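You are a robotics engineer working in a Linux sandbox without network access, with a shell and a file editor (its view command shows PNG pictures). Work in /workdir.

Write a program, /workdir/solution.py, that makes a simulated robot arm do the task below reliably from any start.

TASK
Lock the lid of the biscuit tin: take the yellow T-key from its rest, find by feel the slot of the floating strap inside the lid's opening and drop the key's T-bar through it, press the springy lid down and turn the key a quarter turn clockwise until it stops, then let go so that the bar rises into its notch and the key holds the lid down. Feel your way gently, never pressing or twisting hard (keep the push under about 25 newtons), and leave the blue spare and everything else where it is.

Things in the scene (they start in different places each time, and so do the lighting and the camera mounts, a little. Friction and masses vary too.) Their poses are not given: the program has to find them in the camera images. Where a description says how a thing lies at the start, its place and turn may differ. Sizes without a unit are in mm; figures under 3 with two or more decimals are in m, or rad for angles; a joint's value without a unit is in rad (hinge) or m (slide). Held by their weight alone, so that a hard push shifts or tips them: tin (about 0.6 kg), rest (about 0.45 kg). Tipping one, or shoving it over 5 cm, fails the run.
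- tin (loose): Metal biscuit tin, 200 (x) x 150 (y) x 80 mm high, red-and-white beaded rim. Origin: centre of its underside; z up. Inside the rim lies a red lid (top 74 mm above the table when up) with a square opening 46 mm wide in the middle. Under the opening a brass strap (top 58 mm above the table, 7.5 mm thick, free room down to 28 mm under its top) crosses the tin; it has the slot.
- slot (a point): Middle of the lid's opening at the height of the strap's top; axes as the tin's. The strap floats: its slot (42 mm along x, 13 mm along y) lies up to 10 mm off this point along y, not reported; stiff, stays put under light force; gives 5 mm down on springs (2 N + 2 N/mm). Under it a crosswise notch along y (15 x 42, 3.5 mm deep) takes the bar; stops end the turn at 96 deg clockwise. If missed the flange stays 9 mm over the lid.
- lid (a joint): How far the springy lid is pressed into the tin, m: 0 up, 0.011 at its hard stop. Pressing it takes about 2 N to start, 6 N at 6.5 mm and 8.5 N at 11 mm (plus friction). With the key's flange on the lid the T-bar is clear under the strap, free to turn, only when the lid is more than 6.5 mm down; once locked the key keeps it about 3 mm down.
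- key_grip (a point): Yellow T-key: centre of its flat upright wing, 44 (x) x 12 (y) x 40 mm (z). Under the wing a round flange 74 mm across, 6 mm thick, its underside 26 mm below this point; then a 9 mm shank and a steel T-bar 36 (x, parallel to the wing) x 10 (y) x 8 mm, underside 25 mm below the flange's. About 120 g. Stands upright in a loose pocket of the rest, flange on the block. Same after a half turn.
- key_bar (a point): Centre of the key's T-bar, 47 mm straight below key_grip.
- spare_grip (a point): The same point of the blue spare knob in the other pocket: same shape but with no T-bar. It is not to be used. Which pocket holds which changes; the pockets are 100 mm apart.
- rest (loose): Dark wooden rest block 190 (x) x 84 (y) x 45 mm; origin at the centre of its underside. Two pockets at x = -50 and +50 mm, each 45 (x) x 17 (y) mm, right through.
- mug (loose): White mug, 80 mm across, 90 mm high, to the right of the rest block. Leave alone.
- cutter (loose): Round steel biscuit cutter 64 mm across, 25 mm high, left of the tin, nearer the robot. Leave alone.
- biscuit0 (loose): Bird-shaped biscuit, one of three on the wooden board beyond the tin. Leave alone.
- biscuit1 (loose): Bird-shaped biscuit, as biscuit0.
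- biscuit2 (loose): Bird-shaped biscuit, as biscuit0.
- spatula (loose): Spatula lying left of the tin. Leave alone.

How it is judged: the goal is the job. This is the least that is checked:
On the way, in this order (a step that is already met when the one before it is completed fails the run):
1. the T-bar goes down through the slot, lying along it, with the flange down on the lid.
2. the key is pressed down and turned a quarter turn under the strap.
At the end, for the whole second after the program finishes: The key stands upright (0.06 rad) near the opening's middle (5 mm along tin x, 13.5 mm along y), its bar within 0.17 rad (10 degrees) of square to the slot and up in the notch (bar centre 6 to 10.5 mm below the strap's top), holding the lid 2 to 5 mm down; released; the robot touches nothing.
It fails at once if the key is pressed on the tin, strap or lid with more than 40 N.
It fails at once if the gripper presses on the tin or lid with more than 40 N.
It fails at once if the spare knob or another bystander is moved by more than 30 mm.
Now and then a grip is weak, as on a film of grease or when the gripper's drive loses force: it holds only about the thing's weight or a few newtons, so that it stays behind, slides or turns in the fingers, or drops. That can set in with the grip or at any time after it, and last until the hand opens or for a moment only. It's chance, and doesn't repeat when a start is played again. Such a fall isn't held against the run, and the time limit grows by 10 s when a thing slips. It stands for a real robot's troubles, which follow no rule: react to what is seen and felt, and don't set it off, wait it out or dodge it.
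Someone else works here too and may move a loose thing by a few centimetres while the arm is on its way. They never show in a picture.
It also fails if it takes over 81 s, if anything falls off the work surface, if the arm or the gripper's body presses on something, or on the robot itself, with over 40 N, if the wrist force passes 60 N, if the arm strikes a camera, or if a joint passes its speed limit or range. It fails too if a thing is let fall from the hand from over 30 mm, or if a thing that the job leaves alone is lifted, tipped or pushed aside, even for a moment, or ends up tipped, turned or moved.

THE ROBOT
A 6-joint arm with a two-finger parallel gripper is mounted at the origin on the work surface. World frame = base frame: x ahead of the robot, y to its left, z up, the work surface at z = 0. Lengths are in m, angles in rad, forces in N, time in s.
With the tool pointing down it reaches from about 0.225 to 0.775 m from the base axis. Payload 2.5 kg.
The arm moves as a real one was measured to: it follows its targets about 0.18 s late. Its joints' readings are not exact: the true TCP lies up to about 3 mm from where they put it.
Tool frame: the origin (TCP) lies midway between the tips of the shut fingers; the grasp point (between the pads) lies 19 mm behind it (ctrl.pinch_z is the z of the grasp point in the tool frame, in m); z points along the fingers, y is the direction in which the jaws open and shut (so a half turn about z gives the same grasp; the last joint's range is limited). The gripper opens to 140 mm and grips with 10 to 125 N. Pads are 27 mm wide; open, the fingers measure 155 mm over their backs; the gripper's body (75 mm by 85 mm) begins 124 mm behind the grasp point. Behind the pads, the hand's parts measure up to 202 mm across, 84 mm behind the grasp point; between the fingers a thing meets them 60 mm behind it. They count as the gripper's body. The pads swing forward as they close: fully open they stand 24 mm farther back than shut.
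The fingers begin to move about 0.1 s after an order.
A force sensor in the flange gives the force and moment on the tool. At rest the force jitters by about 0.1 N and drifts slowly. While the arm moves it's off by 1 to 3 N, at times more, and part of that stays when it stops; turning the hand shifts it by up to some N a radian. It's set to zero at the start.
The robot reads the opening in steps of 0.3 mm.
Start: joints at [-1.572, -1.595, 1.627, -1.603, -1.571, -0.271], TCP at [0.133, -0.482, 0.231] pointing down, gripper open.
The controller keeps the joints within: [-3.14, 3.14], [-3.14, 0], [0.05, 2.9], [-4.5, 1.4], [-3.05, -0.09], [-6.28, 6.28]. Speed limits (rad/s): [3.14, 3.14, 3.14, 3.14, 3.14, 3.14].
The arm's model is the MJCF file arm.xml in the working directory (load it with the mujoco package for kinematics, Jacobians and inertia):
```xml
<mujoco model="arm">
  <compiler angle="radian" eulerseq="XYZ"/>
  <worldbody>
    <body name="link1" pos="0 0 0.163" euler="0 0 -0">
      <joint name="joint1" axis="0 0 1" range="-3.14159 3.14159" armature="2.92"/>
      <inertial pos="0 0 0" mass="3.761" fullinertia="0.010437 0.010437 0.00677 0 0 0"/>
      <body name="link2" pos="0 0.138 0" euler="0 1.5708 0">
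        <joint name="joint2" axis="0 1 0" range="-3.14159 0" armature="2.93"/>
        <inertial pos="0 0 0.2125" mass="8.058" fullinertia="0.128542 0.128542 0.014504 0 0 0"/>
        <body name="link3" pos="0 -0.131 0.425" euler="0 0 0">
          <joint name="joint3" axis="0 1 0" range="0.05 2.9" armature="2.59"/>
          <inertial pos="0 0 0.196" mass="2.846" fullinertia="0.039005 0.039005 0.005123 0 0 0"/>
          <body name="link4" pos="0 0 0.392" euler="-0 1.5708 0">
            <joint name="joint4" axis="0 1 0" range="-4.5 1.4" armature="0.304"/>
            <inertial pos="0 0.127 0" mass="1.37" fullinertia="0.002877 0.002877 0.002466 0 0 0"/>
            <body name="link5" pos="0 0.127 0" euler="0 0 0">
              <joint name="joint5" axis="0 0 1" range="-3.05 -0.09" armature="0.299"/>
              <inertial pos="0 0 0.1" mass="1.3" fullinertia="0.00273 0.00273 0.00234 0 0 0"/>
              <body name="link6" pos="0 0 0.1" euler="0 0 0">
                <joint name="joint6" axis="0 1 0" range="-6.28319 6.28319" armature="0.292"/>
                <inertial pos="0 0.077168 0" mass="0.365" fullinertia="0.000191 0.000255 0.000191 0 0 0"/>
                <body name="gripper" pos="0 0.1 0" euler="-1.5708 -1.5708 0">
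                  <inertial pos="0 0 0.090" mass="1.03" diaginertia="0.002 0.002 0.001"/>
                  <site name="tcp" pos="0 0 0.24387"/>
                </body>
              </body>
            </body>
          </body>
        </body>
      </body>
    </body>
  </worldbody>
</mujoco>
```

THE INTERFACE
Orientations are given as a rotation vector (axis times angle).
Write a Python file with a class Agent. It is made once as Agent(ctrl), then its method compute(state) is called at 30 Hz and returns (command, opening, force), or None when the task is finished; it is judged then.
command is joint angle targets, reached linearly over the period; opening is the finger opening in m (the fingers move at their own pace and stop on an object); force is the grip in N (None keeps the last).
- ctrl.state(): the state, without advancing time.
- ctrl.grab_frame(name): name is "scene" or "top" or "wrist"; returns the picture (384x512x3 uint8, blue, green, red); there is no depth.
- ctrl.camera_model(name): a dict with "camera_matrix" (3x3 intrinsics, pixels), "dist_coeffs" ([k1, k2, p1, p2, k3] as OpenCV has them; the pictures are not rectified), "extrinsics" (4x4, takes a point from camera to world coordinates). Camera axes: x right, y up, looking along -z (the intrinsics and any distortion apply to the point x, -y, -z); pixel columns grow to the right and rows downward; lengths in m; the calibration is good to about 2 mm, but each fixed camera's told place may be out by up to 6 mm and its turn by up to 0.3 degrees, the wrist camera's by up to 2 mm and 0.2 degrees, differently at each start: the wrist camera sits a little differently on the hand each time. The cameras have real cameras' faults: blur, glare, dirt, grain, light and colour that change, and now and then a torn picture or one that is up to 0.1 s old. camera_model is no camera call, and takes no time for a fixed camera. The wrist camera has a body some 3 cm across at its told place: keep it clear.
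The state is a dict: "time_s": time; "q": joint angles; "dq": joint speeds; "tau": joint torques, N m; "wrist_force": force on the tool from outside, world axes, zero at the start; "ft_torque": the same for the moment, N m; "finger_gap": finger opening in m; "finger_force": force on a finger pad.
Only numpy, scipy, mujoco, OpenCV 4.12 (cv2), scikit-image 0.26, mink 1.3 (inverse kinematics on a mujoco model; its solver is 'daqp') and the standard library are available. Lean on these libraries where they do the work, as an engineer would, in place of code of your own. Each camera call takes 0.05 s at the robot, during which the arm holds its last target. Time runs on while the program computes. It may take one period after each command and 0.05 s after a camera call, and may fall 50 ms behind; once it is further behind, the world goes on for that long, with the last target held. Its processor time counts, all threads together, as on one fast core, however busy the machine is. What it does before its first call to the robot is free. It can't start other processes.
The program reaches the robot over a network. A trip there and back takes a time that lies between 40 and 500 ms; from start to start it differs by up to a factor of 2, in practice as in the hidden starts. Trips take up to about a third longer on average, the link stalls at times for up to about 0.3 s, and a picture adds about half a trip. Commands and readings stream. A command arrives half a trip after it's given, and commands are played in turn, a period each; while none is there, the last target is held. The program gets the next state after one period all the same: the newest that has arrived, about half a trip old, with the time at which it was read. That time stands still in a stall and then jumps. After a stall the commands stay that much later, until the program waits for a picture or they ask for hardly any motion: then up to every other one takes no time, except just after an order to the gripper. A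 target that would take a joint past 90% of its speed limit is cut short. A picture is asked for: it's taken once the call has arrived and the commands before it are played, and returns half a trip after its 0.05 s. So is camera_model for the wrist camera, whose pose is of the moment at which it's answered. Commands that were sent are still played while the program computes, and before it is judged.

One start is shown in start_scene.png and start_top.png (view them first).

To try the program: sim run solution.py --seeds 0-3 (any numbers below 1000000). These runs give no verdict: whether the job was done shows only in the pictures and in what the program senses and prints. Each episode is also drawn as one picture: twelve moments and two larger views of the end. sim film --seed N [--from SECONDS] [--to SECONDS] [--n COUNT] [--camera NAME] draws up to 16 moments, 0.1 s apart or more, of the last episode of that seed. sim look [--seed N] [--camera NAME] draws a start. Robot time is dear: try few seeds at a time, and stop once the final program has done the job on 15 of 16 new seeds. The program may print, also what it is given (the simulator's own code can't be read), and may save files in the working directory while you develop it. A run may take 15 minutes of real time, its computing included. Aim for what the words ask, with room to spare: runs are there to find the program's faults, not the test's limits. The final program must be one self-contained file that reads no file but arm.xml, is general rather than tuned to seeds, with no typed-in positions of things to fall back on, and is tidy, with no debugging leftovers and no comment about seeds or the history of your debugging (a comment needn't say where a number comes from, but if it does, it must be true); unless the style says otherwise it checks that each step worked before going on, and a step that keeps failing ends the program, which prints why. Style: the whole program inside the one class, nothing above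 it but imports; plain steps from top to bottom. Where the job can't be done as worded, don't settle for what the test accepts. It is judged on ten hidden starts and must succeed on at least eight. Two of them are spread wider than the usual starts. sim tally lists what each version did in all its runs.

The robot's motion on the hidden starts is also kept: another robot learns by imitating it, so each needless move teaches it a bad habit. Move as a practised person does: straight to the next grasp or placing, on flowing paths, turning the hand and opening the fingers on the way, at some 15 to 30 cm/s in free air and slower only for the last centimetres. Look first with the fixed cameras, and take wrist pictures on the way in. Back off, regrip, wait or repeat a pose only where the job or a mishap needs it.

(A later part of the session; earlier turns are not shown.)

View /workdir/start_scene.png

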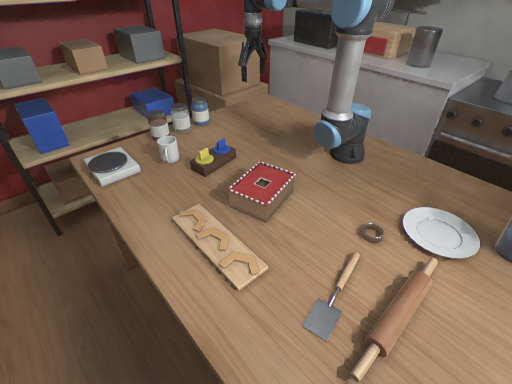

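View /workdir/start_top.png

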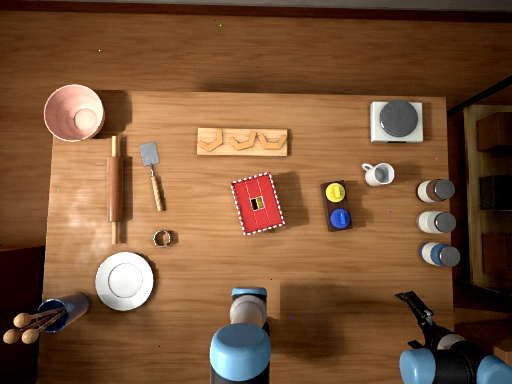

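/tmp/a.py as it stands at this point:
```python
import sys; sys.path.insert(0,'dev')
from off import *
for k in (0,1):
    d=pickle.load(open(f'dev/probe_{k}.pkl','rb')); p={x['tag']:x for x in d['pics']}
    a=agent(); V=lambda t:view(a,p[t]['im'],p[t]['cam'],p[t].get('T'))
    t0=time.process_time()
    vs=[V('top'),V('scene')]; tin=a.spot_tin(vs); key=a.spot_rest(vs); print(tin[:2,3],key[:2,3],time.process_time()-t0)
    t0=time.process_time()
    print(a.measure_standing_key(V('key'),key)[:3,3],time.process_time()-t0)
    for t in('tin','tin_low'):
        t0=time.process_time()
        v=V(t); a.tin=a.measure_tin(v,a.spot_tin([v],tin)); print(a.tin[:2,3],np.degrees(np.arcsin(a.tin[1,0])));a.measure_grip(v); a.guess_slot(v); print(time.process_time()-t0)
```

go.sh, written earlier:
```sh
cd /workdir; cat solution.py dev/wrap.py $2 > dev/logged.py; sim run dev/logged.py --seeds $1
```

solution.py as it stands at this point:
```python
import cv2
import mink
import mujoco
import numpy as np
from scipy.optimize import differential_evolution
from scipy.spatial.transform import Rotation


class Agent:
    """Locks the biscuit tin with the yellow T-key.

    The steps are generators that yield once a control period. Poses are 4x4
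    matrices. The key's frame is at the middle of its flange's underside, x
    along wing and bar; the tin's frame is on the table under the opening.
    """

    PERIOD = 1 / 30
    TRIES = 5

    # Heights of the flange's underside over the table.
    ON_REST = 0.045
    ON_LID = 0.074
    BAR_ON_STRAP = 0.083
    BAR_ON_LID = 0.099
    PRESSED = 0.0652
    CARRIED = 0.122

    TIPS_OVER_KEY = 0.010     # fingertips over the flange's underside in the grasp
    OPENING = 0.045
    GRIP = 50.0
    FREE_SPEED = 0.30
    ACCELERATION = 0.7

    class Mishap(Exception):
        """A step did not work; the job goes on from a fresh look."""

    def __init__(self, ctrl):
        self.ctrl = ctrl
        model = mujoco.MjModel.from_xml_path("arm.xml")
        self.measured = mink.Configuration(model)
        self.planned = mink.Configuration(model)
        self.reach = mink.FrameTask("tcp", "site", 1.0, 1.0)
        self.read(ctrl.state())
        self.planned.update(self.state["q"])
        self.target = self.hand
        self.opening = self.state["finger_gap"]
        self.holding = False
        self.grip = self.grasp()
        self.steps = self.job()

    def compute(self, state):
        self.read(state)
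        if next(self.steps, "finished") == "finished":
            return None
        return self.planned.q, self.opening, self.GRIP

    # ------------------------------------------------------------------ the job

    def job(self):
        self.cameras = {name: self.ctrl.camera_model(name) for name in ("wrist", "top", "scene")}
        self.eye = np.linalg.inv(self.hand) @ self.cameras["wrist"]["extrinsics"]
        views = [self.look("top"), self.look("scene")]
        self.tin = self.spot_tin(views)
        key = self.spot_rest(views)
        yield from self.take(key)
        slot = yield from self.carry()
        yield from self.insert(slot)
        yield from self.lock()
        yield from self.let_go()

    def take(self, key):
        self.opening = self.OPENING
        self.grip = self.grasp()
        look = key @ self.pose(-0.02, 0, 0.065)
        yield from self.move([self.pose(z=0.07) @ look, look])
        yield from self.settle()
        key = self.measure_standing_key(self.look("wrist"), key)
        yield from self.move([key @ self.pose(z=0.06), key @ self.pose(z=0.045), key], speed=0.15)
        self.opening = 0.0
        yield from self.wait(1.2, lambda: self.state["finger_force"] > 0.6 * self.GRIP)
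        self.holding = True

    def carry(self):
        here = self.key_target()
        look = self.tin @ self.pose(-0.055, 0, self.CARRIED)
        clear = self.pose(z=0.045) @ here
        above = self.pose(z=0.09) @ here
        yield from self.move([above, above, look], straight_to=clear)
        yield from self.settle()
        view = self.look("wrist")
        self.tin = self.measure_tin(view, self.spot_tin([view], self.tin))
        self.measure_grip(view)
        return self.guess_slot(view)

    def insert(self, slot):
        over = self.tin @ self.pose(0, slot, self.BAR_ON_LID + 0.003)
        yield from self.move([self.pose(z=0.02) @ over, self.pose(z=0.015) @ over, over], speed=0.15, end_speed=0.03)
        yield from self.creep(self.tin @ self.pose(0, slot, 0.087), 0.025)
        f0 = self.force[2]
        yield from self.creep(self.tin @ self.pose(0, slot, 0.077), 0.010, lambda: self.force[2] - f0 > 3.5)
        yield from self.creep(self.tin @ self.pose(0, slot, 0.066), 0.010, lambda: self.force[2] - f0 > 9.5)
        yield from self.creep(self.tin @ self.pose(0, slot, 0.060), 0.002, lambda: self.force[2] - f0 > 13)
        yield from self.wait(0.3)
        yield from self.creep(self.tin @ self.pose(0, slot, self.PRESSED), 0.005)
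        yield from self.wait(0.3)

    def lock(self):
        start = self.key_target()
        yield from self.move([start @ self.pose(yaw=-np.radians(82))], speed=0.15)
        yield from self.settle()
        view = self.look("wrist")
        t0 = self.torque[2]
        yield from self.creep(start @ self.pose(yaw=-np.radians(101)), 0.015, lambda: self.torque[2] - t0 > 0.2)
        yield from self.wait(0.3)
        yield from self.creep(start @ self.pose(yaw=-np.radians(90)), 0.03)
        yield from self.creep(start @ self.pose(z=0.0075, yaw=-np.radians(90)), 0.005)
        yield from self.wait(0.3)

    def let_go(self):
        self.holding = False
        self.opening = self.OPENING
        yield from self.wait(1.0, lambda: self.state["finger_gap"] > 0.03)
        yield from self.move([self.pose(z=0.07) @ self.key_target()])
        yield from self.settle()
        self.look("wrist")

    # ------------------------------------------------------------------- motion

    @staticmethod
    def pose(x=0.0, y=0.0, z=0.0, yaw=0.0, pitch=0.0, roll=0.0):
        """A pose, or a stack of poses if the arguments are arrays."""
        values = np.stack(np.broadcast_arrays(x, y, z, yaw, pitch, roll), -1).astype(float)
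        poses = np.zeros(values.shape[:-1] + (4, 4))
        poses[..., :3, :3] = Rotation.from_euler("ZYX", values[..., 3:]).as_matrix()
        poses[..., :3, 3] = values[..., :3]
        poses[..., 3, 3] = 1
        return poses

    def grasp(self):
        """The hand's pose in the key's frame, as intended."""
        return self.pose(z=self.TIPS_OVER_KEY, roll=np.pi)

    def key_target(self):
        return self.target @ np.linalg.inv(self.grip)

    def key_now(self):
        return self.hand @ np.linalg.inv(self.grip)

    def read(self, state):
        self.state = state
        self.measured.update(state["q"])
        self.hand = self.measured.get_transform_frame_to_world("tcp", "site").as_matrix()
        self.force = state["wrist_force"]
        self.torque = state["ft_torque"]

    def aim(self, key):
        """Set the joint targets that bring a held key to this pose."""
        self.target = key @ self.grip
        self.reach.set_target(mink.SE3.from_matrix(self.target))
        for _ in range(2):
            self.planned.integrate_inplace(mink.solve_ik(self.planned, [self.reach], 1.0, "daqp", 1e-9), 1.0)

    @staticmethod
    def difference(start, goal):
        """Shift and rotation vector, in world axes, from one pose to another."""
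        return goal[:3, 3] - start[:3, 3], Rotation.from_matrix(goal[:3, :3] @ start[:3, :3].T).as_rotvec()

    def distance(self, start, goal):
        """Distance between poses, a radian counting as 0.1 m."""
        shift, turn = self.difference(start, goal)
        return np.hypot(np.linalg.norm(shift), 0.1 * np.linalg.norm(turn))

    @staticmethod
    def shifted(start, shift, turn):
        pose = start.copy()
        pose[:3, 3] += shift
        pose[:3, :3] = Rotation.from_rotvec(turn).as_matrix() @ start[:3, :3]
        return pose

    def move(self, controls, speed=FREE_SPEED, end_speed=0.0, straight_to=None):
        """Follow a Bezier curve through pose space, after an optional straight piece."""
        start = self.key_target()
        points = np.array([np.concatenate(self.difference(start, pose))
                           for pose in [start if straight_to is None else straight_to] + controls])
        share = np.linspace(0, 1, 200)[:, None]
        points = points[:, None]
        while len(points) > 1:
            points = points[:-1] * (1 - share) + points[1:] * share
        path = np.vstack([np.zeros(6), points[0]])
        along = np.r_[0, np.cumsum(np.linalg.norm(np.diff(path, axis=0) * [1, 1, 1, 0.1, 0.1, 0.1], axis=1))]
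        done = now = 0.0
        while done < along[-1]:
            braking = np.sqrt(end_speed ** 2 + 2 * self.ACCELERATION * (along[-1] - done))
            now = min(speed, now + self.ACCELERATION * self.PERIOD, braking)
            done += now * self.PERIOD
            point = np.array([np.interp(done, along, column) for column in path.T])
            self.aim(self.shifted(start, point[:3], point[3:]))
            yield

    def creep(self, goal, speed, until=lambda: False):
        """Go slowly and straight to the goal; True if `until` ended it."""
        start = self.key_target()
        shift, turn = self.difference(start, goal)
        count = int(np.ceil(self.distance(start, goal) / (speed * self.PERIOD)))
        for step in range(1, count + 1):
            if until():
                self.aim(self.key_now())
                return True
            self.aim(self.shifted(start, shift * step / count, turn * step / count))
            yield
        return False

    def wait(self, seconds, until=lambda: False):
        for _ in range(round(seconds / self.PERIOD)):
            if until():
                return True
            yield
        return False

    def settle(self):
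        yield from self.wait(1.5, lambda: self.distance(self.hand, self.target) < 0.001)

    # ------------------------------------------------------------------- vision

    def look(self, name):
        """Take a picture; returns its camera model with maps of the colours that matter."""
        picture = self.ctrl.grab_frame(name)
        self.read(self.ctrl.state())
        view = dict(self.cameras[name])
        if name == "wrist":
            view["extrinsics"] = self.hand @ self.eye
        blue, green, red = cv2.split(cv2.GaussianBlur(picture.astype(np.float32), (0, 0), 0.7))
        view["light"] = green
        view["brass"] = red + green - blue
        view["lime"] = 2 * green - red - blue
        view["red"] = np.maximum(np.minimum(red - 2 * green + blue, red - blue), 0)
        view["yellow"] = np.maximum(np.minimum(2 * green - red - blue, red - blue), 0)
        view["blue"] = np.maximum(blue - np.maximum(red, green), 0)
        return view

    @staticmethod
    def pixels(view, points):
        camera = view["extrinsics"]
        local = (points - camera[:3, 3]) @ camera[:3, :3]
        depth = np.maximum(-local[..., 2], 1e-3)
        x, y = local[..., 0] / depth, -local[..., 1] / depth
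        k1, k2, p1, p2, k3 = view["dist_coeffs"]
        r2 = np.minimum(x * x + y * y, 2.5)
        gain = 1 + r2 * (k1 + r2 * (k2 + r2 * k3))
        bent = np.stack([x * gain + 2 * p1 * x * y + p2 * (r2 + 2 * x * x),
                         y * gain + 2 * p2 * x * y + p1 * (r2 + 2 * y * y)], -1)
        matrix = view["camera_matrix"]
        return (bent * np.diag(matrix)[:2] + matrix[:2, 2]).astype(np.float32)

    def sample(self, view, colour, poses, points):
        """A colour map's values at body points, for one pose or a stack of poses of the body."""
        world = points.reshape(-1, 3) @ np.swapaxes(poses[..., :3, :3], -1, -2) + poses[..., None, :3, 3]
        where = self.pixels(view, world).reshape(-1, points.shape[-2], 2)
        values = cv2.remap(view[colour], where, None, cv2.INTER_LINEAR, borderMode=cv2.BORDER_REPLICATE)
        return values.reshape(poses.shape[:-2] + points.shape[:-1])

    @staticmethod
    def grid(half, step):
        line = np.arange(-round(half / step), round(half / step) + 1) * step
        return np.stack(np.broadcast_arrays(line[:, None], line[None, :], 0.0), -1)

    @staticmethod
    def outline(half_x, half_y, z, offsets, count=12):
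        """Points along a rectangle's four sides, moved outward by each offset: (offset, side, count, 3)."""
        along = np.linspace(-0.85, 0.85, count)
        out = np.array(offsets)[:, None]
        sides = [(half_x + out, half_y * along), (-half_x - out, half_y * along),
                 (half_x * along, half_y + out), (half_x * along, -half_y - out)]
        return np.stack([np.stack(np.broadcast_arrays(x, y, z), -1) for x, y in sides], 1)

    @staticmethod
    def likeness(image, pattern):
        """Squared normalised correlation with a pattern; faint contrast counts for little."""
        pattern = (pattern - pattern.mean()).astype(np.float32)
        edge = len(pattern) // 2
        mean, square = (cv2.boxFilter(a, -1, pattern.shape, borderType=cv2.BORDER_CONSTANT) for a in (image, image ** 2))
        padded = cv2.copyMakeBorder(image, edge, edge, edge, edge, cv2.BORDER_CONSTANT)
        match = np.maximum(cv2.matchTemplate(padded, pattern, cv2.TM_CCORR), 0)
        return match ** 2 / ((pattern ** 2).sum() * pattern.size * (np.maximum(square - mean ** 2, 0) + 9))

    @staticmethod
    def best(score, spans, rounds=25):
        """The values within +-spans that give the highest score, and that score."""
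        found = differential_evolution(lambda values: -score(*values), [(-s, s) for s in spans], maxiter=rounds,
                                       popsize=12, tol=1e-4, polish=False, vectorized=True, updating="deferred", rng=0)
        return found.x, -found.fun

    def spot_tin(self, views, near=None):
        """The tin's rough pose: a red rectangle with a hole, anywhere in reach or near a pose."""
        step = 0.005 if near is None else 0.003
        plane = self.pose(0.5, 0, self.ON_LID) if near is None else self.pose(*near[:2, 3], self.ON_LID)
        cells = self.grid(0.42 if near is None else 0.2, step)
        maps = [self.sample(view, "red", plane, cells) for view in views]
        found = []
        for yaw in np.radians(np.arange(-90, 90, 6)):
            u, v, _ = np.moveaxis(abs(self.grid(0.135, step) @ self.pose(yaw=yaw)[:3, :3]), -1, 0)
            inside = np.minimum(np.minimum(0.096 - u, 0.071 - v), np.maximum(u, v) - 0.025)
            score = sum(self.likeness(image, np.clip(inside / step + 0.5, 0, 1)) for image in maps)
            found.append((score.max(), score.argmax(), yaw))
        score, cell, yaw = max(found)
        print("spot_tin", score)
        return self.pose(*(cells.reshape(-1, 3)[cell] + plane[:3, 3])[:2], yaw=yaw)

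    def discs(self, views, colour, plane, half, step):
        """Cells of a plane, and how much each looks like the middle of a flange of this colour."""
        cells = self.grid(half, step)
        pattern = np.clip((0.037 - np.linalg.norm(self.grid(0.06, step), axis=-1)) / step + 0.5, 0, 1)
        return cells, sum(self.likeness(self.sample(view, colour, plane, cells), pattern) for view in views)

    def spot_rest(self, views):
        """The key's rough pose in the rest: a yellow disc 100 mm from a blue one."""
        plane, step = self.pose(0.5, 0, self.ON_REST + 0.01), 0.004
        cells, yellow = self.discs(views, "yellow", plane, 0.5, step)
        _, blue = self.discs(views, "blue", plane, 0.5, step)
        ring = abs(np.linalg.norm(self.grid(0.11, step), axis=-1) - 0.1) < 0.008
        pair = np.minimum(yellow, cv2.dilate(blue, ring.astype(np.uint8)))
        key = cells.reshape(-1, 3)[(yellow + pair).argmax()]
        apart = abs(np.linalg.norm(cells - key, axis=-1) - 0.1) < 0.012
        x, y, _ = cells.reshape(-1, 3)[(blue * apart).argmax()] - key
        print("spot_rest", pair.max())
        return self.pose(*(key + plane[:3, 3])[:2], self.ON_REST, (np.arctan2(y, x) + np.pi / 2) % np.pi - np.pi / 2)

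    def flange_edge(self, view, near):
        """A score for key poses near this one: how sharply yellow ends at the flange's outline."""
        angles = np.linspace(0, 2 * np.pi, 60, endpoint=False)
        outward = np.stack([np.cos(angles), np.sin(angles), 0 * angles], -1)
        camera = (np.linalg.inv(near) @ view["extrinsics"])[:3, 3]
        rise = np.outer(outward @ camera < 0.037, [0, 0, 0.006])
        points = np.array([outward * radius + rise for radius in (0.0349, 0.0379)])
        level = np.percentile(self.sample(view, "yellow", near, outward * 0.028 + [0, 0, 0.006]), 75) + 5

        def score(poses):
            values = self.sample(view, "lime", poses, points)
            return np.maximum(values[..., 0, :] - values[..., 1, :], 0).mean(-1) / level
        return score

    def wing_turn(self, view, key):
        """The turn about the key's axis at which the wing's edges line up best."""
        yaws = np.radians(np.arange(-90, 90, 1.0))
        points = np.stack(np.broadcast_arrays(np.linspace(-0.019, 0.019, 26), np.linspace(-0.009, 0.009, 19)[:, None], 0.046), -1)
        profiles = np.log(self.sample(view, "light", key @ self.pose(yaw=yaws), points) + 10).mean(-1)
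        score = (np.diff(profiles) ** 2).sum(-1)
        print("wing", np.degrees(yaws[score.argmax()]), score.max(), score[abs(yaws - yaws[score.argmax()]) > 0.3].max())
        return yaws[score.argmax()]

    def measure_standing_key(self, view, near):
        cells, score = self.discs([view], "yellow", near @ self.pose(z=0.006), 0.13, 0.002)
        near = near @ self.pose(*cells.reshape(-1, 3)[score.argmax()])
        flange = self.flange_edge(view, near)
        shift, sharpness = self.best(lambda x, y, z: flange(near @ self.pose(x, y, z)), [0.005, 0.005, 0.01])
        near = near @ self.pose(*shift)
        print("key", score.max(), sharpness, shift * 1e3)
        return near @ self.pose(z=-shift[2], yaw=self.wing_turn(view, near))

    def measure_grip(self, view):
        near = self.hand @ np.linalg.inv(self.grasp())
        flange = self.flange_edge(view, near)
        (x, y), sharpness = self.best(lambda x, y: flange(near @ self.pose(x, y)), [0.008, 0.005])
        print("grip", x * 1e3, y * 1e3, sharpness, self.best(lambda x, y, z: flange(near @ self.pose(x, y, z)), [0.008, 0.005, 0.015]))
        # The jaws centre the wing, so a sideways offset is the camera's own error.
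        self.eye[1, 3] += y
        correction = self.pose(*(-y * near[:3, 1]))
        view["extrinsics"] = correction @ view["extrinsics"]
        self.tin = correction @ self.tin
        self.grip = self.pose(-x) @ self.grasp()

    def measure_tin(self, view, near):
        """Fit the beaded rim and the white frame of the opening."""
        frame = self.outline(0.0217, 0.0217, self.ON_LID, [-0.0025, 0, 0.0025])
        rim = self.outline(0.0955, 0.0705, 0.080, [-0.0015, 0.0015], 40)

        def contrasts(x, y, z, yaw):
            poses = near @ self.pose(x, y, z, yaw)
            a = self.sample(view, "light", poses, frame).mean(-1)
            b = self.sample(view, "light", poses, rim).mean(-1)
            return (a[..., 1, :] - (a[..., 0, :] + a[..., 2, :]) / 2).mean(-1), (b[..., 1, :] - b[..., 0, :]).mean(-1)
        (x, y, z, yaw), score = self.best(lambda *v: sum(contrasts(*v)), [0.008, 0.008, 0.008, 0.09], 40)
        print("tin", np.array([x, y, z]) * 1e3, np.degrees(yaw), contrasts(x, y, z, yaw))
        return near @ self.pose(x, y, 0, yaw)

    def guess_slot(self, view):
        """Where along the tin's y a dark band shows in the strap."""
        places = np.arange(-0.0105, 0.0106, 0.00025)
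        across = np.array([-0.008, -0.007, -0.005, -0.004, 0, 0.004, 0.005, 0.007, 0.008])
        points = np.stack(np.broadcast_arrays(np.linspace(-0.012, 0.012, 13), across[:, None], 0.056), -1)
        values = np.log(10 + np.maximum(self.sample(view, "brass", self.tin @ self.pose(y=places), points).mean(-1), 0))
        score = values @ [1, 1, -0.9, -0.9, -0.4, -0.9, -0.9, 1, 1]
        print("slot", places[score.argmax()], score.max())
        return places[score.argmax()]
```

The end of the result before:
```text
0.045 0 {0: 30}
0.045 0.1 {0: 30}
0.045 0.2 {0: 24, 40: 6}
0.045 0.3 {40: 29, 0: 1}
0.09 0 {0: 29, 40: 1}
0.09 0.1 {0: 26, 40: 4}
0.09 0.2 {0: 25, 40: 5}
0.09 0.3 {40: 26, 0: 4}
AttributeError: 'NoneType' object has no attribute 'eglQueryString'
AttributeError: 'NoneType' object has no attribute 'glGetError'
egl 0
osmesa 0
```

```bash
cd /workdir; cat > solution.py <<'E'
from collections import deque

import cv2
import mink
import mujoco
import numpy as np
from scipy.optimize import differential_evolution
from scipy.spatial.transform import Rotation


class Agent:
    """Locks the biscuit tin with the yellow T-key.

    The steps are generators that yield once a control period. Poses are 4x4
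    matrices, and all motion is given as poses of the key, held or to be held.
    The key's frame is at the middle of its flange's underside, x along wing and
    bar. The tin's frame is on the table under the middle of the opening.
    """

    PERIOD = 1 / 30
    TRIES = 6

    # Heights of the flange's underside over the table.
    ON_REST = 0.045
    ON_LID = 0.074
    BAR_ON_STRAP = 0.083
    BAR_ON_LID = 0.099
    CARRIED = 0.122

    # How far the lid is down.
    HARD_STOP = 0.011
    TURNING_DEPTH = 0.0087
    RELEASE_DEPTH = 0.0045

    TIPS_OVER_KEY = 0.010       # fingertips over the flange's underside in the grasp
    OPENING = 0.045
    FIRM, LIGHT = 50.0, 10.0    # grip forces
    FREE_SPEED = 0.30
    ACCELERATION = 0.7
    LEVER = 0.1                 # a radian of turning counts as this much path

    class Mishap(Exception):
        """A step did not work."""

    def __init__(self, ctrl):
        self.ctrl = ctrl
        model = mujoco.MjModel.from_xml_path("arm.xml")
        self.measured = mink.Configuration(model)
        self.planned = mink.Configuration(model)
        self.reach = mink.FrameTask("tcp", "site", 1.0, 1.0)
        self.history = deque(maxlen=90)
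        self.read(ctrl.state())
        self.planned.update(self.state["q"])
        self.target = self.hand
        self.opening, self.squeeze = self.state["finger_gap"], self.FIRM
        self.grip = self.grasp()        # the hand's pose in the key's frame
        self.doubt = 0.0                # how unsure the key's height in the hand is
        self.holding = self.through_slot = False
        self.tin = self.key = self.lost_at = None
        self.steps = self.job()

    def compute(self, state):
        self.read(state)
        if next(self.steps, "finished") == "finished":
            return None
        return self.planned.q, self.opening, self.squeeze

    # ------------------------------------------------------------------ the job

    def job(self):
        self.cameras = {name: self.ctrl.camera_model(name) for name in ("wrist", "top", "scene")}
        self.eye = np.linalg.inv(self.hand) @ self.cameras["wrist"]["extrinsics"]
        for _ in range(self.TRIES):
            try:
                if self.tin is None:
                    self.survey()
                if not self.holding:
                    yield from self.take_key()
                lid = None
                if not self.through_slot:
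                    slot = yield from self.carry_to_tin()
                    lid = yield from self.insert(slot)
                yield from self.press(lid)
                yield from self.turn()
                yield from self.seat()
                yield from self.let_go()
                self.check_locked()
                print("The lid is locked.")
                return
            except self.Mishap as mishap:
                print(f"At {self.state['time_s']:.1f} s: {mishap}.")
                yield from self.recover()
        print(f"Giving up after {self.TRIES} tries, for the reason above.")

    def survey(self):
        """Find the key and the tin roughly with the fixed cameras."""
        views = [self.look("top"), self.look("scene")]
        self.key = self.spot_key_in_rest(views)
        self.tin = self.spot_tin(views)

    def take_key(self):
        self.opening, self.squeeze = self.OPENING, self.FIRM
        self.grip, self.doubt = self.grasp(), 0.0
        key, self.key = self.key, None
        fallen = key is None
        if fallen:
            key = yield from self.search_key()
        if key[2, 2] < np.cos(np.radians(8)):
            yield from self.take_leaning_key(key)
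            return

        key = self.pose(*key[:3, 3], self.yaw(key))
        self.lost_at = key
        lookout = key @ self.pose(-0.02, 0, 0.065)
        rise = max(self.key_target()[2, 3] - lookout[2, 3], 0)
        yield from self.move([self.pose(z=rise / 2) @ lookout, lookout])
        yield from self.settle()
        key = self.patiently(lambda view: self.measure_standing_key(view, key))
        yield from self.move([key @ self.pose(z=0.06), key @ self.pose(z=0.045), key], 0.04 if fallen else 0.15)
        self.key = key
        yield from self.close()

    def search_key(self):
        """Find a fallen key near where it was lost, from two wrist pictures taken either side of it."""
        def lookout(place, side):
            return self.pose(*place[:2], 0.17, np.arctan2(place[1], place[0])) @ self.pose(-0.08, side)

        yield from self.move([self.pose(z=0.06) @ self.key_target(), lookout(self.lost_at[:3, 3], 0)])
        yield from self.settle()
        place = self.spot_loose_key([self.look(name) for name in ("wrist", "top", "scene")], self.lost_at)
        views = []
        for side in (-0.09, 0.09):
            yield from self.move([lookout(place, side)])
            yield from self.settle()
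            views.append(self.look("wrist"))
        return self.measure_loose_key(views, place)

    def take_leaning_key(self, key):
        """Lean the hand only part of the way, to stay clear of tall things; the jaws right the key."""
        roll = Rotation.from_matrix(key[:3, :3]).as_euler("ZYX")[2]
        righting = np.clip(roll, -0.3, 0.3) - roll
        higher = 0.03 * abs(np.sin(righting))
        self.lost_at = key
        self.grip, self.doubt = self.pose(z=higher) @ self.grasp(), 0.007
        key = key @ self.pose(z=0.026, roll=righting) @ self.pose(z=-0.026)
        above = key @ self.pose(z=0.045)
        yield from self.move([self.pose(z=0.08) @ above, above], 0.2, end_speed=0.03)
        yield from self.move([key], 0.03, start_speed=0.03)
        self.squeeze = self.LIGHT
        yield from self.close()
        yield from self.move([self.pose(z=0.012) @ key], 0.05)
        self.squeeze = self.FIRM

    def close(self):
        yield from self.settle(0.005)
        self.free_push = self.felt("push", 5)
        self.opening = 0.0
        yield from self.wait(1.5, lambda: self.state["finger_force"] > 0.5 * self.squeeze
                             and self.state["finger_gap"] < 0.014)
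        self.holding = True
        if self.state["finger_gap"] > 0.02:
            self.holding, self.key = False, None
            raise self.Mishap("the jaws did not close on the wing")

    def carry_to_tin(self):
        """Lift the key, stop just short of the opening and measure tin and grip; returns where to try first."""
        here = self.key_target()
        clear = self.pose(z=max(0.1 - here[2, 3], 0.015)) @ here
        above = self.pose(z=max(0.135 - clear[2, 3], 0.01)) @ clear
        side = np.sign((np.linalg.inv(self.tin) @ here)[1, 3])
        lookout = self.tin @ self.pose(-0.042, 0.028 * side, self.CARRIED + self.doubt)
        yield from self.move([above, above, lookout], straight_to=clear)
        yield from self.settle()
        self.free_push = self.felt("push", 5)

        def measure(view):
            self.measure_grip(view, calibrate=True)
            self.tin = self.measure_tin(view, self.spot_tin([view], self.tin), opening_shows=True)
            return self.guess_slot(view)
        return self.patiently(measure)

    def insert(self, slot):
        """Feel the bar through the slot; returns the height at which the flange met the lid."""
        over = self.tin @ self.pose(0, slot, self.BAR_ON_LID + 0.003 + self.doubt)
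        yield from self.move([self.pose(z=0.02) @ over, self.pose(z=0.015) @ over, over], 0.15, end_speed=0.03)
        for _ in range(3):
            touch, stiff = yield from self.feel_down(slot)
            if not stiff:
                self.through_slot = True
                return touch
            slot = yield from self.feel_for_slot(slot, touch)
        raise self.Mishap("the bar does not go through the slot")

    def feel_down(self, slot):
        """Lower the key until it touches, and tell the soft lid from the stiffer strap by how the push grows."""
        def at(height):
            return self.tin @ self.pose(0, slot, height)

        def touching():
            return self.push() > 3.0

        slow_from = min(self.BAR_ON_STRAP + 0.004 + self.doubt, self.key_target()[2, 3])
        if not (yield from self.creep(at(slow_from), 0.025, touching)):
            if not (yield from self.creep(at(self.lowest()), 0.010, touching)):
                raise self.Mishap("the key met nothing")
        touch = next((past["height"] for past in reversed(self.history) if past["push"] - self.free_push < 1.3),
                     self.key_now()[2, 3])
        if touch > (self.BAR_ON_STRAP + self.BAR_ON_LID) / 2 + self.doubt / 2:
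            raise self.Mishap("the bar landed on the lid")

        def too_stiff():
            return self.push() > self.lid_push(touch - self.key_now()[2, 3]) + 2.5

        yield from self.creep(at(touch - self.TURNING_DEPTH), 0.010, too_stiff)
        stiff = too_stiff() and touch - self.key_now()[2, 3] < 0.005
        return touch, stiff

    def feel_for_slot(self, slot, strap):
        """Slide the bar lightly across the strap, the nearer way first, until the push falls away."""
        height = strap - 0.0016
        self.aim(self.tin @ self.pose(0, slot, height))
        yield from self.settle()
        for end in np.array([0.012, -0.012]) * (1 if slot > 0 else -1):
            if (yield from self.creep(self.tin @ self.pose(0, end, height), 0.008, lambda: self.push() < 1.5)):
                slot = (np.linalg.inv(self.tin) @ self.key_now())[1, 3] + 0.0008 * np.sign(end)
                self.aim(self.tin @ self.pose(0, slot, height))
                return slot
        raise self.Mishap("no slot was felt")

    def press(self, lid):
        """Make sure the lid is down far enough; if the push says otherwise, go by the lid's hard stop."""
        if lid is not None:
            expected = self.lid_push(self.TURNING_DEPTH)
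            yield from self.wait(0.6, lambda: self.key_now()[2, 3] < lid - self.TURNING_DEPTH + 0.0015)
            if expected - 1.8 < self.push() < expected + 3:
                return
        self.aim(self.key_now())
        bottom = self.pose(z=self.lowest() - self.key_target()[2, 3]) @ self.key_target()
        yield from self.creep(bottom, 0.006, lambda: self.push() > 6)
        if not (yield from self.creep(bottom, 0.0025, lambda: self.push() > 12)):
            raise self.Mishap("the lid's stop was not felt")
        self.aim(self.pose(z=self.HARD_STOP - self.TURNING_DEPTH) @ self.key_now())
        yield from self.settle()

    def turn(self):
        """Turn clockwise, slowly for the last degrees, until the stop is felt."""
        start = self.key_target()
        begun = -self.yaw(np.linalg.inv(self.tin) @ start)
        untwisted = self.felt("twist", 10)

        def at(degrees):
            return start @ self.pose(yaw=min(begun - np.radians(degrees), 0))

        yield from self.move([at(86)], 0.13, end_speed=0.012, twist_limit=untwisted + 0.16)
        friction = max(self.felt("twist", 15), untwisted + 0.03)
        stopped = yield from self.creep(at(104), 0.012, lambda: self.felt("twist") > friction + 0.04)
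        self.aim(self.key_now() @ self.pose(yaw=np.radians(1.5)))
        if not stopped:
            raise self.Mishap("no stop was felt")

    def seat(self):
        """Square the bar to its notch and ease off: the lid goes on pushing only if the bar enters the notch."""
        yield from self.settle()

        def measure(view):
            self.measure_grip(view, calibrate=False)
            self.tin = self.measure_tin(view, self.tin, opening_shows=False)
        self.patiently(measure)
        key = np.linalg.inv(self.tin) @ self.key_target()
        if abs(key[0, 3]) > 0.005 or not 80 < -np.degrees(self.yaw(key)) < 102:
            raise self.Mishap("the key stopped short of its notch")
        square = self.tin @ self.pose(0, key[1, 3], key[2, 3], -np.pi / 2)
        yield from self.creep(square, 0.025)
        eased = self.pose(z=self.TURNING_DEPTH - self.RELEASE_DEPTH) @ square
        yield from self.creep(eased, 0.007, lambda: self.push() < 0.5)
        yield from self.wait(0.6, lambda: self.push() < 0.5 or self.key_now()[2, 3] > eased[2, 3] - 0.0004)
        if self.push() < 1.5:
            raise self.Mishap("the bar did not rise into its notch")

    def let_go(self):
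        self.holding, self.opening = False, self.OPENING
        key = self.key_target()
        self.key = self.pose(*key[:2, 3], self.ON_LID, self.yaw(key))
        yield from self.wait(1.0, lambda: self.state["finger_gap"] > 0.025)
        yield from self.move([self.pose(z=0.07) @ key])
        yield from self.settle()

    def check_locked(self):
        def measure(view):
            self.tin = self.measure_tin(view, self.tin, opening_shows=False)
            key = np.linalg.inv(self.tin) @ self.measure_standing_key(view, self.key)
            print("final", key[:3, 3] * 1e3, np.degrees(self.yaw(key)))
            if abs(key[0, 3]) > 0.004 or abs(key[1, 3]) > 0.0135 or abs(np.cos(self.yaw(key))) > 0.15:
                raise self.Mishap("the released key does not stand square in the opening")
        self.patiently(measure)

    def recover(self):
        """Stop, and leave things so that the job can go on: a key in the slot is let go, to be gripped afresh."""
        self.aim(self.key_now())
        if self.holding and self.state["finger_gap"] < 0.006:
            self.holding, self.lost_at = False, self.key_now()
            if self.key is not None and np.linalg.norm((self.key - self.lost_at)[:2, 3]) > 0.015:
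                self.key = None
        if self.holding and self.through_slot:
            key = self.key_target()
            self.holding, self.key = False, self.pose(*key[:2, 3], self.ON_LID, self.yaw(key))
        if not self.holding and self.opening < self.OPENING:
            self.opening = self.OPENING
            yield from self.wait(1.0, lambda: self.state["finger_gap"] > 0.025)
        yield

    @staticmethod
    def lid_push(depth):
        return 2.3 + 590 * depth

    def lowest(self):
        """The key height at which the fingertips themselves would hold the lid at its hard stop, less a margin."""
        return self.ON_LID - self.HARD_STOP + 0.006 - self.grip[2, 3] - 0.004

    # ------------------------------------------------------------------ feeling

    def read(self, state):
        self.state = state
        self.measured.update(state["q"])
        self.hand = self.measured.get_transform_frame_to_world("tcp", "site").as_matrix()
        self.stalled = bool(self.history) and state["time_s"] == self.history[-1]["time"]
        if not self.stalled:
            height = self.key_now()[2, 3] if self.history else 0.0
            self.history.append({"time": state["time_s"], "height": height,
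                                 "push": state["wrist_force"][2], "twist": state["ft_torque"][2]})

    def felt(self, what, count=3):
        return np.mean([past[what] for past in list(self.history)[-count:]])

    def push(self):
        return self.felt("push") - self.free_push

    def check_grip(self):
        if self.holding and self.state["finger_gap"] < 0.006:
            raise self.Mishap("the key slipped out of the hand")
        if self.holding and self.through_slot and self.state["finger_gap"] > 0.016:
            raise self.Mishap("the key turned in the fingers")

    # ------------------------------------------------------------------- moving

    @staticmethod
    def pose(x=0.0, y=0.0, z=0.0, yaw=0.0, pitch=0.0, roll=0.0):
        """A pose, or a stack of poses if the arguments are arrays."""
        values = np.stack(np.broadcast_arrays(x, y, z, yaw, pitch, roll), -1).astype(float)
        poses = np.zeros(values.shape[:-1] + (4, 4))
        poses[..., :3, :3] = Rotation.from_euler("ZYX", values[..., 3:]).as_matrix()
        poses[..., :3, 3] = values[..., :3]
        poses[..., 3, 3] = 1
        return poses

    @staticmethod
    def yaw(pose):
        return np.arctan2(pose[1, 0], pose[0, 0])

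    def difference(self, start, goal):
        """Shift and turn from one pose to another, in world axes, as six lengths."""
        turn = Rotation.from_matrix(goal[:3, :3] @ start[:3, :3].T).as_rotvec()
        return np.r_[goal[:3, 3] - start[:3, 3], self.LEVER * turn]

    def shifted(self, start, difference):
        pose = start.copy()
        pose[:3, 3] += difference[:3]
        pose[:3, :3] = Rotation.from_rotvec(difference[3:] / self.LEVER).as_matrix() @ start[:3, :3]
        return pose

    def grasp(self):
        return self.pose(z=self.TIPS_OVER_KEY, roll=np.pi)

    def key_target(self):
        return self.target @ np.linalg.inv(self.grip)

    def key_now(self):
        return self.hand @ np.linalg.inv(self.grip)

    def aim(self, key):
        """Set the joint targets that bring the key to this pose."""
        self.target = key @ self.grip
        self.reach.set_target(mink.SE3.from_matrix(self.target))
        for _ in range(2):
            self.planned.integrate_inplace(mink.solve_ik(self.planned, [self.reach], 1.0, "daqp", 1e-9), 1.0)

    def move(self, controls, speed=FREE_SPEED, start_speed=0.0, end_speed=0.0, straight_to=None, twist_limit=np.inf):
        """Follow a Bezier curve with these control poses, after an optional straight piece."""
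        start, force = self.key_target(), self.state["wrist_force"]
        first = start if straight_to is None else straight_to
        points = np.array([self.difference(start, pose) for pose in [first] + controls])[:, None]
        share = np.linspace(0, 1, 200)[:, None]
        while len(points) > 1:
            points = points[:-1] * (1 - share) + points[1:] * share
        path = np.vstack([np.zeros(6), points[0]])
        along = np.r_[0, np.cumsum(np.linalg.norm(np.diff(path, axis=0), axis=1))]
        done, now = 0.0, start_speed
        while done < along[-1] - 1e-6:
            self.check_grip()
            if np.linalg.norm(self.state["wrist_force"] - force) > 15 or self.felt("twist") > twist_limit:
                raise self.Mishap("the way is blocked")
            braking = np.sqrt(end_speed ** 2 + 2 * self.ACCELERATION * (along[-1] - done))
            now = min(speed, now + self.ACCELERATION * self.PERIOD, braking)
            done += now * self.PERIOD
            self.aim(self.shifted(start, np.array([np.interp(done, along, column) for column in path.T])))
            yield

    def creep(self, goal, speed, until=lambda: False):
        """Go slowly and straight to the goal, never ahead of the readings; True if `until` ended it."""
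        start = self.key_target()
        way = self.difference(start, goal)
        count = int(np.ceil(np.linalg.norm(way) / (speed * self.PERIOD) - 1e-6))
        for step in range(1, count + 1):
            while self.stalled:
                yield
            self.check_grip()
            if until():
                return True
            self.aim(self.shifted(start, way * step / count))
            yield
        return False

    def wait(self, seconds, until):
        for _ in range(round(seconds / self.PERIOD)):
            if until():
                return
            yield

    def settle(self, within=0.001):
        yield from self.wait(1.5, lambda: np.linalg.norm(self.difference(self.hand, self.target)) < within)
        self.check_grip()

    # ------------------------------------------------------------------- seeing

    def look(self, name):
        """Take a picture; returns its camera model with maps of the colours that matter."""
        picture = self.ctrl.grab_frame(name)
        self.read(self.ctrl.state())
        view = dict(self.cameras[name])
        if name == "wrist":
            view["extrinsics"] = self.hand @ self.eye
        blue, green, red = cv2.split(cv2.GaussianBlur(picture.astype(np.float32), (0, 0), 0.7))
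        view["light"] = green
        view["brass"] = np.maximum(red + green - blue, 0)
        view["lime"] = 2 * green - red - blue
        view["yellow"] = np.maximum(np.minimum(view["lime"], red - blue), 0)
        view["red"] = np.maximum(np.minimum(-view["lime"], red - blue), 0)
        view["blue"] = np.maximum(blue - np.maximum(red, green), 0)
        return view

    def patiently(self, measure):
        """Measure in a wrist picture, and in a second one if the first will not do."""
        try:
            return measure(self.look("wrist"))
        except self.Mishap:
            return measure(self.look("wrist"))

    @staticmethod
    def pixels(view, poses, points):
        """Where a body's points show in the picture, for one pose or a stack of poses of the body."""
        seen = np.linalg.inv(view["extrinsics"]) @ poses
        local = points.reshape(-1, 3) @ np.swapaxes(seen[..., :3, :3], -1, -2) + seen[..., None, :3, 3]
        depth = np.maximum(-local[..., 2], 1e-3)
        x, y = local[..., 0] / depth, -local[..., 1] / depth
        k1, k2, p1, p2, k3 = view["dist_coeffs"]
        r2 = np.minimum(x * x + y * y, 2.5)
        gain = 1 + r2 * (k1 + r2 * (k2 + r2 * k3))
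        bent = np.stack([x * gain + 2 * p1 * x * y + p2 * (r2 + 2 * x * x),
                         y * gain + 2 * p2 * x * y + p1 * (r2 + 2 * y * y)], -1)
        matrix = view["camera_matrix"]
        return (bent * np.diag(matrix)[:2] + matrix[:2, 2]).astype(np.float32)

    def sample(self, view, colour, poses, points):
        where = self.pixels(view, poses, points).reshape(-1, points.shape[-2], 2)
        values = cv2.remap(view[colour], where, None, cv2.INTER_LINEAR, borderMode=cv2.BORDER_REPLICATE)
        return values.reshape(poses.shape[:-2] + points.shape[:-1])

    @staticmethod
    def points(x, y, z):
        return np.stack(np.broadcast_arrays(x, y, z), -1)

    def grid(self, half, step):
        line = np.arange(-round(half / step), round(half / step) + 1) * step
        return self.points(line[:, None], line, 0.0)

    def circle(self, radius, z, count=60):
        angles = np.linspace(0, 2 * np.pi, count, endpoint=False)
        return self.points(radius * np.cos(angles), radius * np.sin(angles), z)

    def outline(self, half_x, half_y, z, offsets, count):
        """Points along a rectangle's four sides, moved outward by each offset: (offset, side, count, 3)."""
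        along = np.linspace(-0.85, 0.85, count)
        out = np.array(offsets)[:, None]
        sides = [(half_x + out, half_y * along), (-half_x - out, half_y * along),
                 (half_x * along, half_y + out), (half_x * along, -half_y - out)]
        return np.stack([self.points(x, y, z) for x, y in sides], 1)

    @staticmethod
    def likeness(image, pattern):
        """Squared normalised correlation with a pattern; faint contrast counts for little."""
        pattern = (pattern - pattern.mean()).astype(np.float32)
        edge = len(pattern) // 2
        mean = cv2.boxFilter(image, -1, pattern.shape, borderType=cv2.BORDER_CONSTANT)
        square = cv2.boxFilter(image ** 2, -1, pattern.shape, borderType=cv2.BORDER_CONSTANT)
        padded = cv2.copyMakeBorder(image, edge, edge, edge, edge, cv2.BORDER_CONSTANT)
        match = np.maximum(cv2.matchTemplate(padded, pattern, cv2.TM_CCORR), 0)
        return match ** 2 / ((pattern ** 2).sum() * pattern.size * (np.maximum(square - mean ** 2, 0) + 9))

    @staticmethod
    def best(score, spans, rounds=25):
        """The values within +-spans that give the highest score, and that score."""
        found = differential_evolution(lambda values: -score(*values), [(-s, s) for s in spans], maxiter=rounds,
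                                       popsize=12, tol=1e-4, polish=False, vectorized=True, updating="deferred", rng=0)
        return found.x, -found.fun

    def spot_tin(self, views, near=None):
        """The tin's rough pose: a red rectangle with a hole, anywhere in reach or near a pose."""
        if near is None:
            plane, half, step, turn = self.pose(0.5, 0, self.ON_LID), 0.45, 0.005, 90
        else:
            plane, half, step, turn = near @ self.pose(z=self.ON_LID), 0.2, 0.003, 30
        cells = self.grid(half, step)
        maps = [self.sample(view, "red", plane, cells) for view in views]
        found = []
        for yaw in np.radians(np.arange(-turn, turn, 5)):
            u, v, _ = np.moveaxis(abs(self.grid(0.135, step) @ self.pose(yaw=yaw)[:3, :3]), -1, 0)
            inside = np.minimum(np.minimum(0.096 - u, 0.071 - v), np.maximum(u, v) - 0.025)
            score = sum(self.likeness(image, np.clip(inside / step + 0.5, 0, 1)) for image in maps)
            found.append((score.max(), score.argmax(), yaw))
        score, cell, yaw = max(found)
        print("spot_tin", score)
        if score < 0.2:
            raise self.Mishap("the tin is not to be seen")
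        return plane @ self.pose(*cells.reshape(-1, 3)[cell][:2], -self.ON_LID, yaw)

    def discs(self, views, colour, plane, half, step):
        """Cells of a plane, and how much each looks like the middle of a flange of this colour."""
        cells = self.grid(half, step)
        pattern = np.clip((0.037 - np.linalg.norm(self.grid(0.06, step), axis=-1)) / step + 0.5, 0, 1)
        return cells, sum(self.likeness(self.sample(view, colour, plane, cells), pattern) for view in views)

    def spot_key_in_rest(self, views):
        """The key's rough pose: a yellow disc 100 mm from a blue one."""
        plane, step = self.pose(0.5, 0, self.ON_REST + 0.01), 0.004
        cells, yellow = self.discs(views, "yellow", plane, 0.55, step)
        _, blue = self.discs(views, "blue", plane, 0.55, step)
        ring = abs(np.linalg.norm(self.grid(0.11, step), axis=-1) - 0.1) < 0.008
        pair = np.minimum(yellow, cv2.dilate(blue, ring.astype(np.uint8)))
        print("spot_rest", pair.max())
        if pair.max() < 0.25:
            raise self.Mishap("the key is not to be seen in its rest")
        key = cells.reshape(-1, 3)[(yellow + pair).argmax()]
        apart = abs(np.linalg.norm(cells - key, axis=-1) - 0.1) < 0.012
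        x, y, _ = cells.reshape(-1, 3)[(blue * apart).argmax()] - key
        return self.pose(*(key + plane[:3, 3])[:2], self.ON_REST, (np.arctan2(y, x) + np.pi / 2) % np.pi - np.pi / 2)

    def flange_fit(self, view, near, spans):
        """The shift from this key pose at which yellow ends most sharply at the flange's outline."""
        camera = (np.linalg.inv(near) @ view["extrinsics"])[:3, 3]
        heights = np.where(self.circle(1.0, 0.0) @ camera < 0.037, 0.006, 0.0)
        ring = np.array([self.circle(radius, heights) for radius in (0.0349, 0.0379)])
        level = np.percentile(self.sample(view, "yellow", near, self.circle(0.028, 0.006)), 75) + 15

        def sharpness(*shift):
            values = self.sample(view, "lime", near @ self.pose(*shift), ring)
            return np.clip((values[..., 0, :] - values[..., 1, :]) / level, 0, 2).mean(-1)
        return self.best(sharpness, spans)

    def measure_standing_key(self, view, near):
        cells, score = self.discs([view], "yellow", near @ self.pose(z=0.006), 0.13, 0.002)
        near = near @ self.pose(*cells.reshape(-1, 3)[score.argmax()])
        shift, sharpness = self.flange_fit(view, near, [0.008, 0.008, 0.02])
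        print("key", score.max(), sharpness, shift * 1e3)
        if score.max() < 0.4 or sharpness < 0.15 or abs(shift[2]) > 0.014:
            raise self.Mishap("the key does not stand where it was expected")
        shift, _ = self.flange_fit(view, near, [0.005, 0.005])
        near = near @ self.pose(*shift)

        # The wing lies along the direction in which the edges on top of the key line up best.
        yaws = np.radians(np.arange(-90, 90))
        strip = self.points(np.linspace(-0.019, 0.019, 26), np.linspace(-0.009, 0.009, 19)[:, None], 0.046)
        profiles = np.log(self.sample(view, "light", near @ self.pose(yaw=yaws), strip) + 10).mean(-1)
        lined_up = (np.diff(profiles) ** 2).sum(-1)
        print("wing", np.degrees(yaws[lined_up.argmax()]), lined_up.max(), lined_up[abs(yaws - yaws[lined_up.argmax()]) > 0.3].max())
        return near @ self.pose(yaw=yaws[lined_up.argmax()])

    def spot_loose_key(self, views, near):
        """The rough place of a yellow disc at any height near a pose."""
        found = []
        for height in np.arange(0.03, 0.12, 0.01):
            plane = self.pose(*near[:2, 3], height)
            cells, score = self.discs(views, "yellow", plane, 0.25, 0.004)
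            found.append((score.max(), tuple(cells.reshape(-1, 3)[score.argmax()] + plane[:3, 3])))
        print("loose", max(found))
        return np.array(max(found)[1])

    def measure_loose_key(self, views, place):
        """Fit the outline of flange and wing to the yellow patch in each view."""
        flange = np.vstack([self.circle(0.0366, z, 20) for z in (0.0, 0.006)])
        wing = np.array([(x, y, z) for x in (-0.022, 0.022) for y in (-0.006, 0.006) for z in (0.006, 0.046)])
        patches, planes = [], []
        for view in views:
            centre = self.pixels(view, self.pose(*place), np.zeros(3))[0]
            corner = np.clip(centre.round().astype(int) - 64, 0, np.array(view["light"].shape[::-1]) - 128)
            window = np.s_[corner[1]:corner[1] + 128, corner[0]:corner[0] + 128]
            hue = cv2.GaussianBlur(view["yellow"][window] / (view["light"][window] + 20), (0, 0), 0.8)
            mask = hue > (np.percentile(hue, 97) + np.median(hue)) / 2
            count, labels, stats, middles = cv2.connectedComponentsWithStats(mask.astype(np.uint8))
            if count < 2:
                raise self.Mishap("the key is not to be seen")
            largest = 1 + stats[1:, cv2.CC_STAT_AREA].argmax()
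            patches.append((corner, (labels == largest).astype(np.uint8)))
            ray = cv2.undistortPoints(middles[largest] + corner, view["camera_matrix"], view["dist_coeffs"]).ravel()
            toward = np.linalg.inv(view["extrinsics"])
            planes += [toward[0] + ray[0] * toward[2], toward[1] - ray[1] * toward[2]]
        planes = np.array(planes)
        middle = self.pose(*np.linalg.lstsq(planes[:, :3], -planes[:, 3])[0])

        def posed(*values):
            return middle @ self.pose(*values) @ self.pose(z=-0.008)

        def overlap(*values):
            poses = posed(*values)
            total = np.zeros(len(poses))
            for view, (corner, patch) in zip(views, patches):
                parts = [((self.pixels(view, poses, part) - corner) * 16).astype(np.int32) for part in (flange, wing)]
                for index, shapes in enumerate(zip(*parts)):
                    drawn = np.zeros_like(patch)
                    for shape in shapes:
                        cv2.fillConvexPoly(drawn, cv2.convexHull(shape), 1, shift=4)
                    total[index] += cv2.countNonZero(drawn & patch) / cv2.countNonZero(drawn | patch)
            return total / len(views)
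        values, fit = self.best(overlap, [0.015, 0.015, 0.02, 1.8, 1.1, 1.1], 100)
        print("loosefit", fit, posed(*values)[:3, 3], np.degrees(values[3:]))
        if fit < 0.8:
            raise self.Mishap("the key does not lie so that its wing can be gripped")
        return posed(*values)

    def measure_grip(self, view, calibrate):
        """Measure where the key sits in the hand."""
        near = self.key_now()
        shift, sharpness = self.flange_fit(view, near, [0.014, 0.005, 0.03 if calibrate else 0.008])
        print("grip3", shift * 1e3, sharpness)
        if sharpness < 0.15:
            raise self.Mishap("the key is not to be seen in the hand")
        if calibrate and (self.doubt or abs(shift[2]) > 0.007):
            self.doubt = 0.007
        else:
            shift = np.r_[self.flange_fit(view, near, [0.006, 0.005])[0], 0]
        print("grip", shift * 1e3)
        # The jaws centre the wing, so an offset across them is the camera's own error.
        self.eye[1, 3] += shift[1]
        view["extrinsics"] = self.hand @ self.eye
        self.grip = self.pose(-shift[0], 0, -shift[2]) @ self.grip

    def measure_tin(self, view, near, opening_shows):
        """Fit the inner edge of the beaded rim and, if it shows, the white frame of the opening."""
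        rim = self.outline(0.0955, 0.0705, 0.080, [-0.0015, 0.0015], 40)
        frame = self.outline(0.0217, 0.0217, self.ON_LID, [-0.0025, 0, 0.0025], 12)

        def contrast(*values):
            poses = near @ self.pose(*values)
            total = [-1, 1] @ self.sample(view, "light", poses, rim).mean((-1, -2)).T
            if opening_shows:
                total += [-0.5, 1, -0.5] @ self.sample(view, "light", poses, frame).mean((-1, -2)).T
            return total
        (x, y, z, yaw), found = self.best(contrast, [0.008, 0.008, 0.006, 0.1], 40)
        print("tin", np.array([x, y, z]) * 1e3, np.degrees(yaw), found)
        if found < 12:
            raise self.Mishap("the tin's edges are not to be seen")
        return near @ self.pose(x, y, 0, yaw)

    def guess_slot(self, view):
        """Where across the opening a dark band shows in the strap: the place to start feeling."""
        places = np.arange(-0.0105, 0.0106, 0.00025)
        across = np.array([-0.008, -0.007, -0.005, -0.004, 0, 0.004, 0.005, 0.007, 0.008])
        strip = self.points(np.linspace(0, 0.015, 12), across[:, None], 0.056)
        profiles = np.log(self.sample(view, "brass", self.tin @ self.pose(y=places), strip).mean(-1) + 10)
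        score = profiles @ [1, 1, -0.9, -0.9, -0.4, -0.9, -0.9, 1, 1]
        print("slot", places[score.argmax()], score.max())
        return places[score.argmax()]
E
bash dev/go.sh 5-7
```

```text
seed 5: ran (17.24 s, 0.3 s of it while the program computed)
  peaks (forces smoothed over 0.04 s; joint_speed as a share of its limit): {'wrist_N': 7.27, 'joint_speed': 0.41}
  printed:
    spot_rest 1.3769478
    spot_tin 1.6959647
    key 0.8915087 0.4510003626346588 [ 0.524 -0.087  0.711]
    wing -4.0 0.09802877 0.027736157
    grip3 [ 0.008  0.001 -1.09 ] 0.5927074551582336
    grip [ 0.184 -0.113  0.   ]
    spot_tin 0.42378983
    tin [0.275 0.853 0.527] 3.127157138405449 145.99297714233398
    slot 0.007250000000000015 3.4281531095504754
    grip3 [-0.082 -0.118 -0.249] 0.630193829536438
    grip [-0.059 -0.142  0.   ]
    tin [ 0.911 -1.815 -0.504] -1.5812889618949384 72.56167602539062
    tin [ 0.225 -0.563  0.867] -0.01190852647875388 70.24800109863281
    key 0.8352229 0.6844519972801208 [ 0.798 -1.235 -0.753]
    wing -4.0 0.04480319 0.015096707
    final [ 0.571  8.73  74.   ] -93.98809147352124
    The lid is locked.
    LOG dev/runs/219642067699563_10263.pkl
seed 6: ran (19.98 s, 0.33 s of it while the program computed)
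  peaks (forces smoothed over 0.04 s; joint_speed as a share of its limit): {'wrist_N': 6.74, 'joint_speed': 0.41}
  printed:
    spot_rest 1.3913919
    spot_tin 1.7695754
    key 0.8856281 0.4354703724384308 [-0.368  0.643  1.537]
    wing 0.0 0.019149205 0.004243366
    At 4.4 s: the key slipped out of the hand.
    key 0.88762057 0.4342222213745117 [-0.58   0.074  1.051]
    wing -2.0 0.014741943 0.0035533572
    grip3 [0.568 0.087 0.6  ] 0.5607040524482727
    grip [0.421 0.103 0.   ]
    spot_tin 0.4697103
    tin [-1.029 -1.317  2.667] 3.206802999510369 132.1263885498047
    slot -0.007249999999999998 1.9983018875122065
    grip3 [ 0.708 -0.297  2.124] 0.6427335143089294
    grip [ 0.112 -0.475  0.   ]
    tin [ 0.177 -0.907  1.576] -0.6191087573439571 71.58647155761719
    tin [0.43  0.08  2.793] -0.04108234223570108 72.62175750732422
    key 0.8162123 0.5946846604347229 [ 0.432  0.854 -0.228]
    wing 3.0000000000000004 0.03754794 0.011577042
    final [ 0.441 -7.225 74.   ] -86.95891765776429
    The lid is locked.
    LOG dev/runs/219656395983161_10265.pkl
seed 7: ran (17.6 s, 0.3 s of it while the program computed)
  peaks (forces smoothed over 0.04 s; joint_speed as a share of its limit): {'wrist_N': 6.32, 'joint_speed': 0.41}
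  printed:
    spot_rest 1.3913832
    spot_tin 1.8204875
    key 0.8695023 0.4989781677722931 [-0.963 -1.116  0.841]
    wing -3.0000000000000004 0.044213872 0.010655288
    grip3 [ 0.167  1.183 -1.003] 0.599236249923706
    grip [0.415 1.064 0.   ]
    spot_tin 0.5383579
    tin [ 0.911 -0.49   1.896] -0.21235902284447955 155.26094436645508
    slot 0.0030000000000000113 3.3234509468078604
    grip3 [ 0.378 -0.212  1.312] 0.7113847732543945
    grip [-0.    -0.329  0.   ]
    tin [ 0.399 -0.604  1.25 ] -0.774647841460022 70.73501586914062
    tin [0.182 0.508 1.997] -0.1157296072920112 76.61892700195312
    key 0.8805226 0.7325657606124878 [ 0.294  0.793 -0.336]
    wing 3.0000000000000004 0.04733466 0.014659281
    final [ 0.626  2.744 74.   ] -86.88427039270798
    The lid is locked.
    LOG dev/runs/219641408165061_10266.pkl
seed 5 drawn, picture: /workdir/pics/film_7_5.png
seed 6 drawn, picture: /workdir/pics/film_7_6.png
seed 7 drawn, picture: /workdir/pics/film_7_7.png
3 run
```

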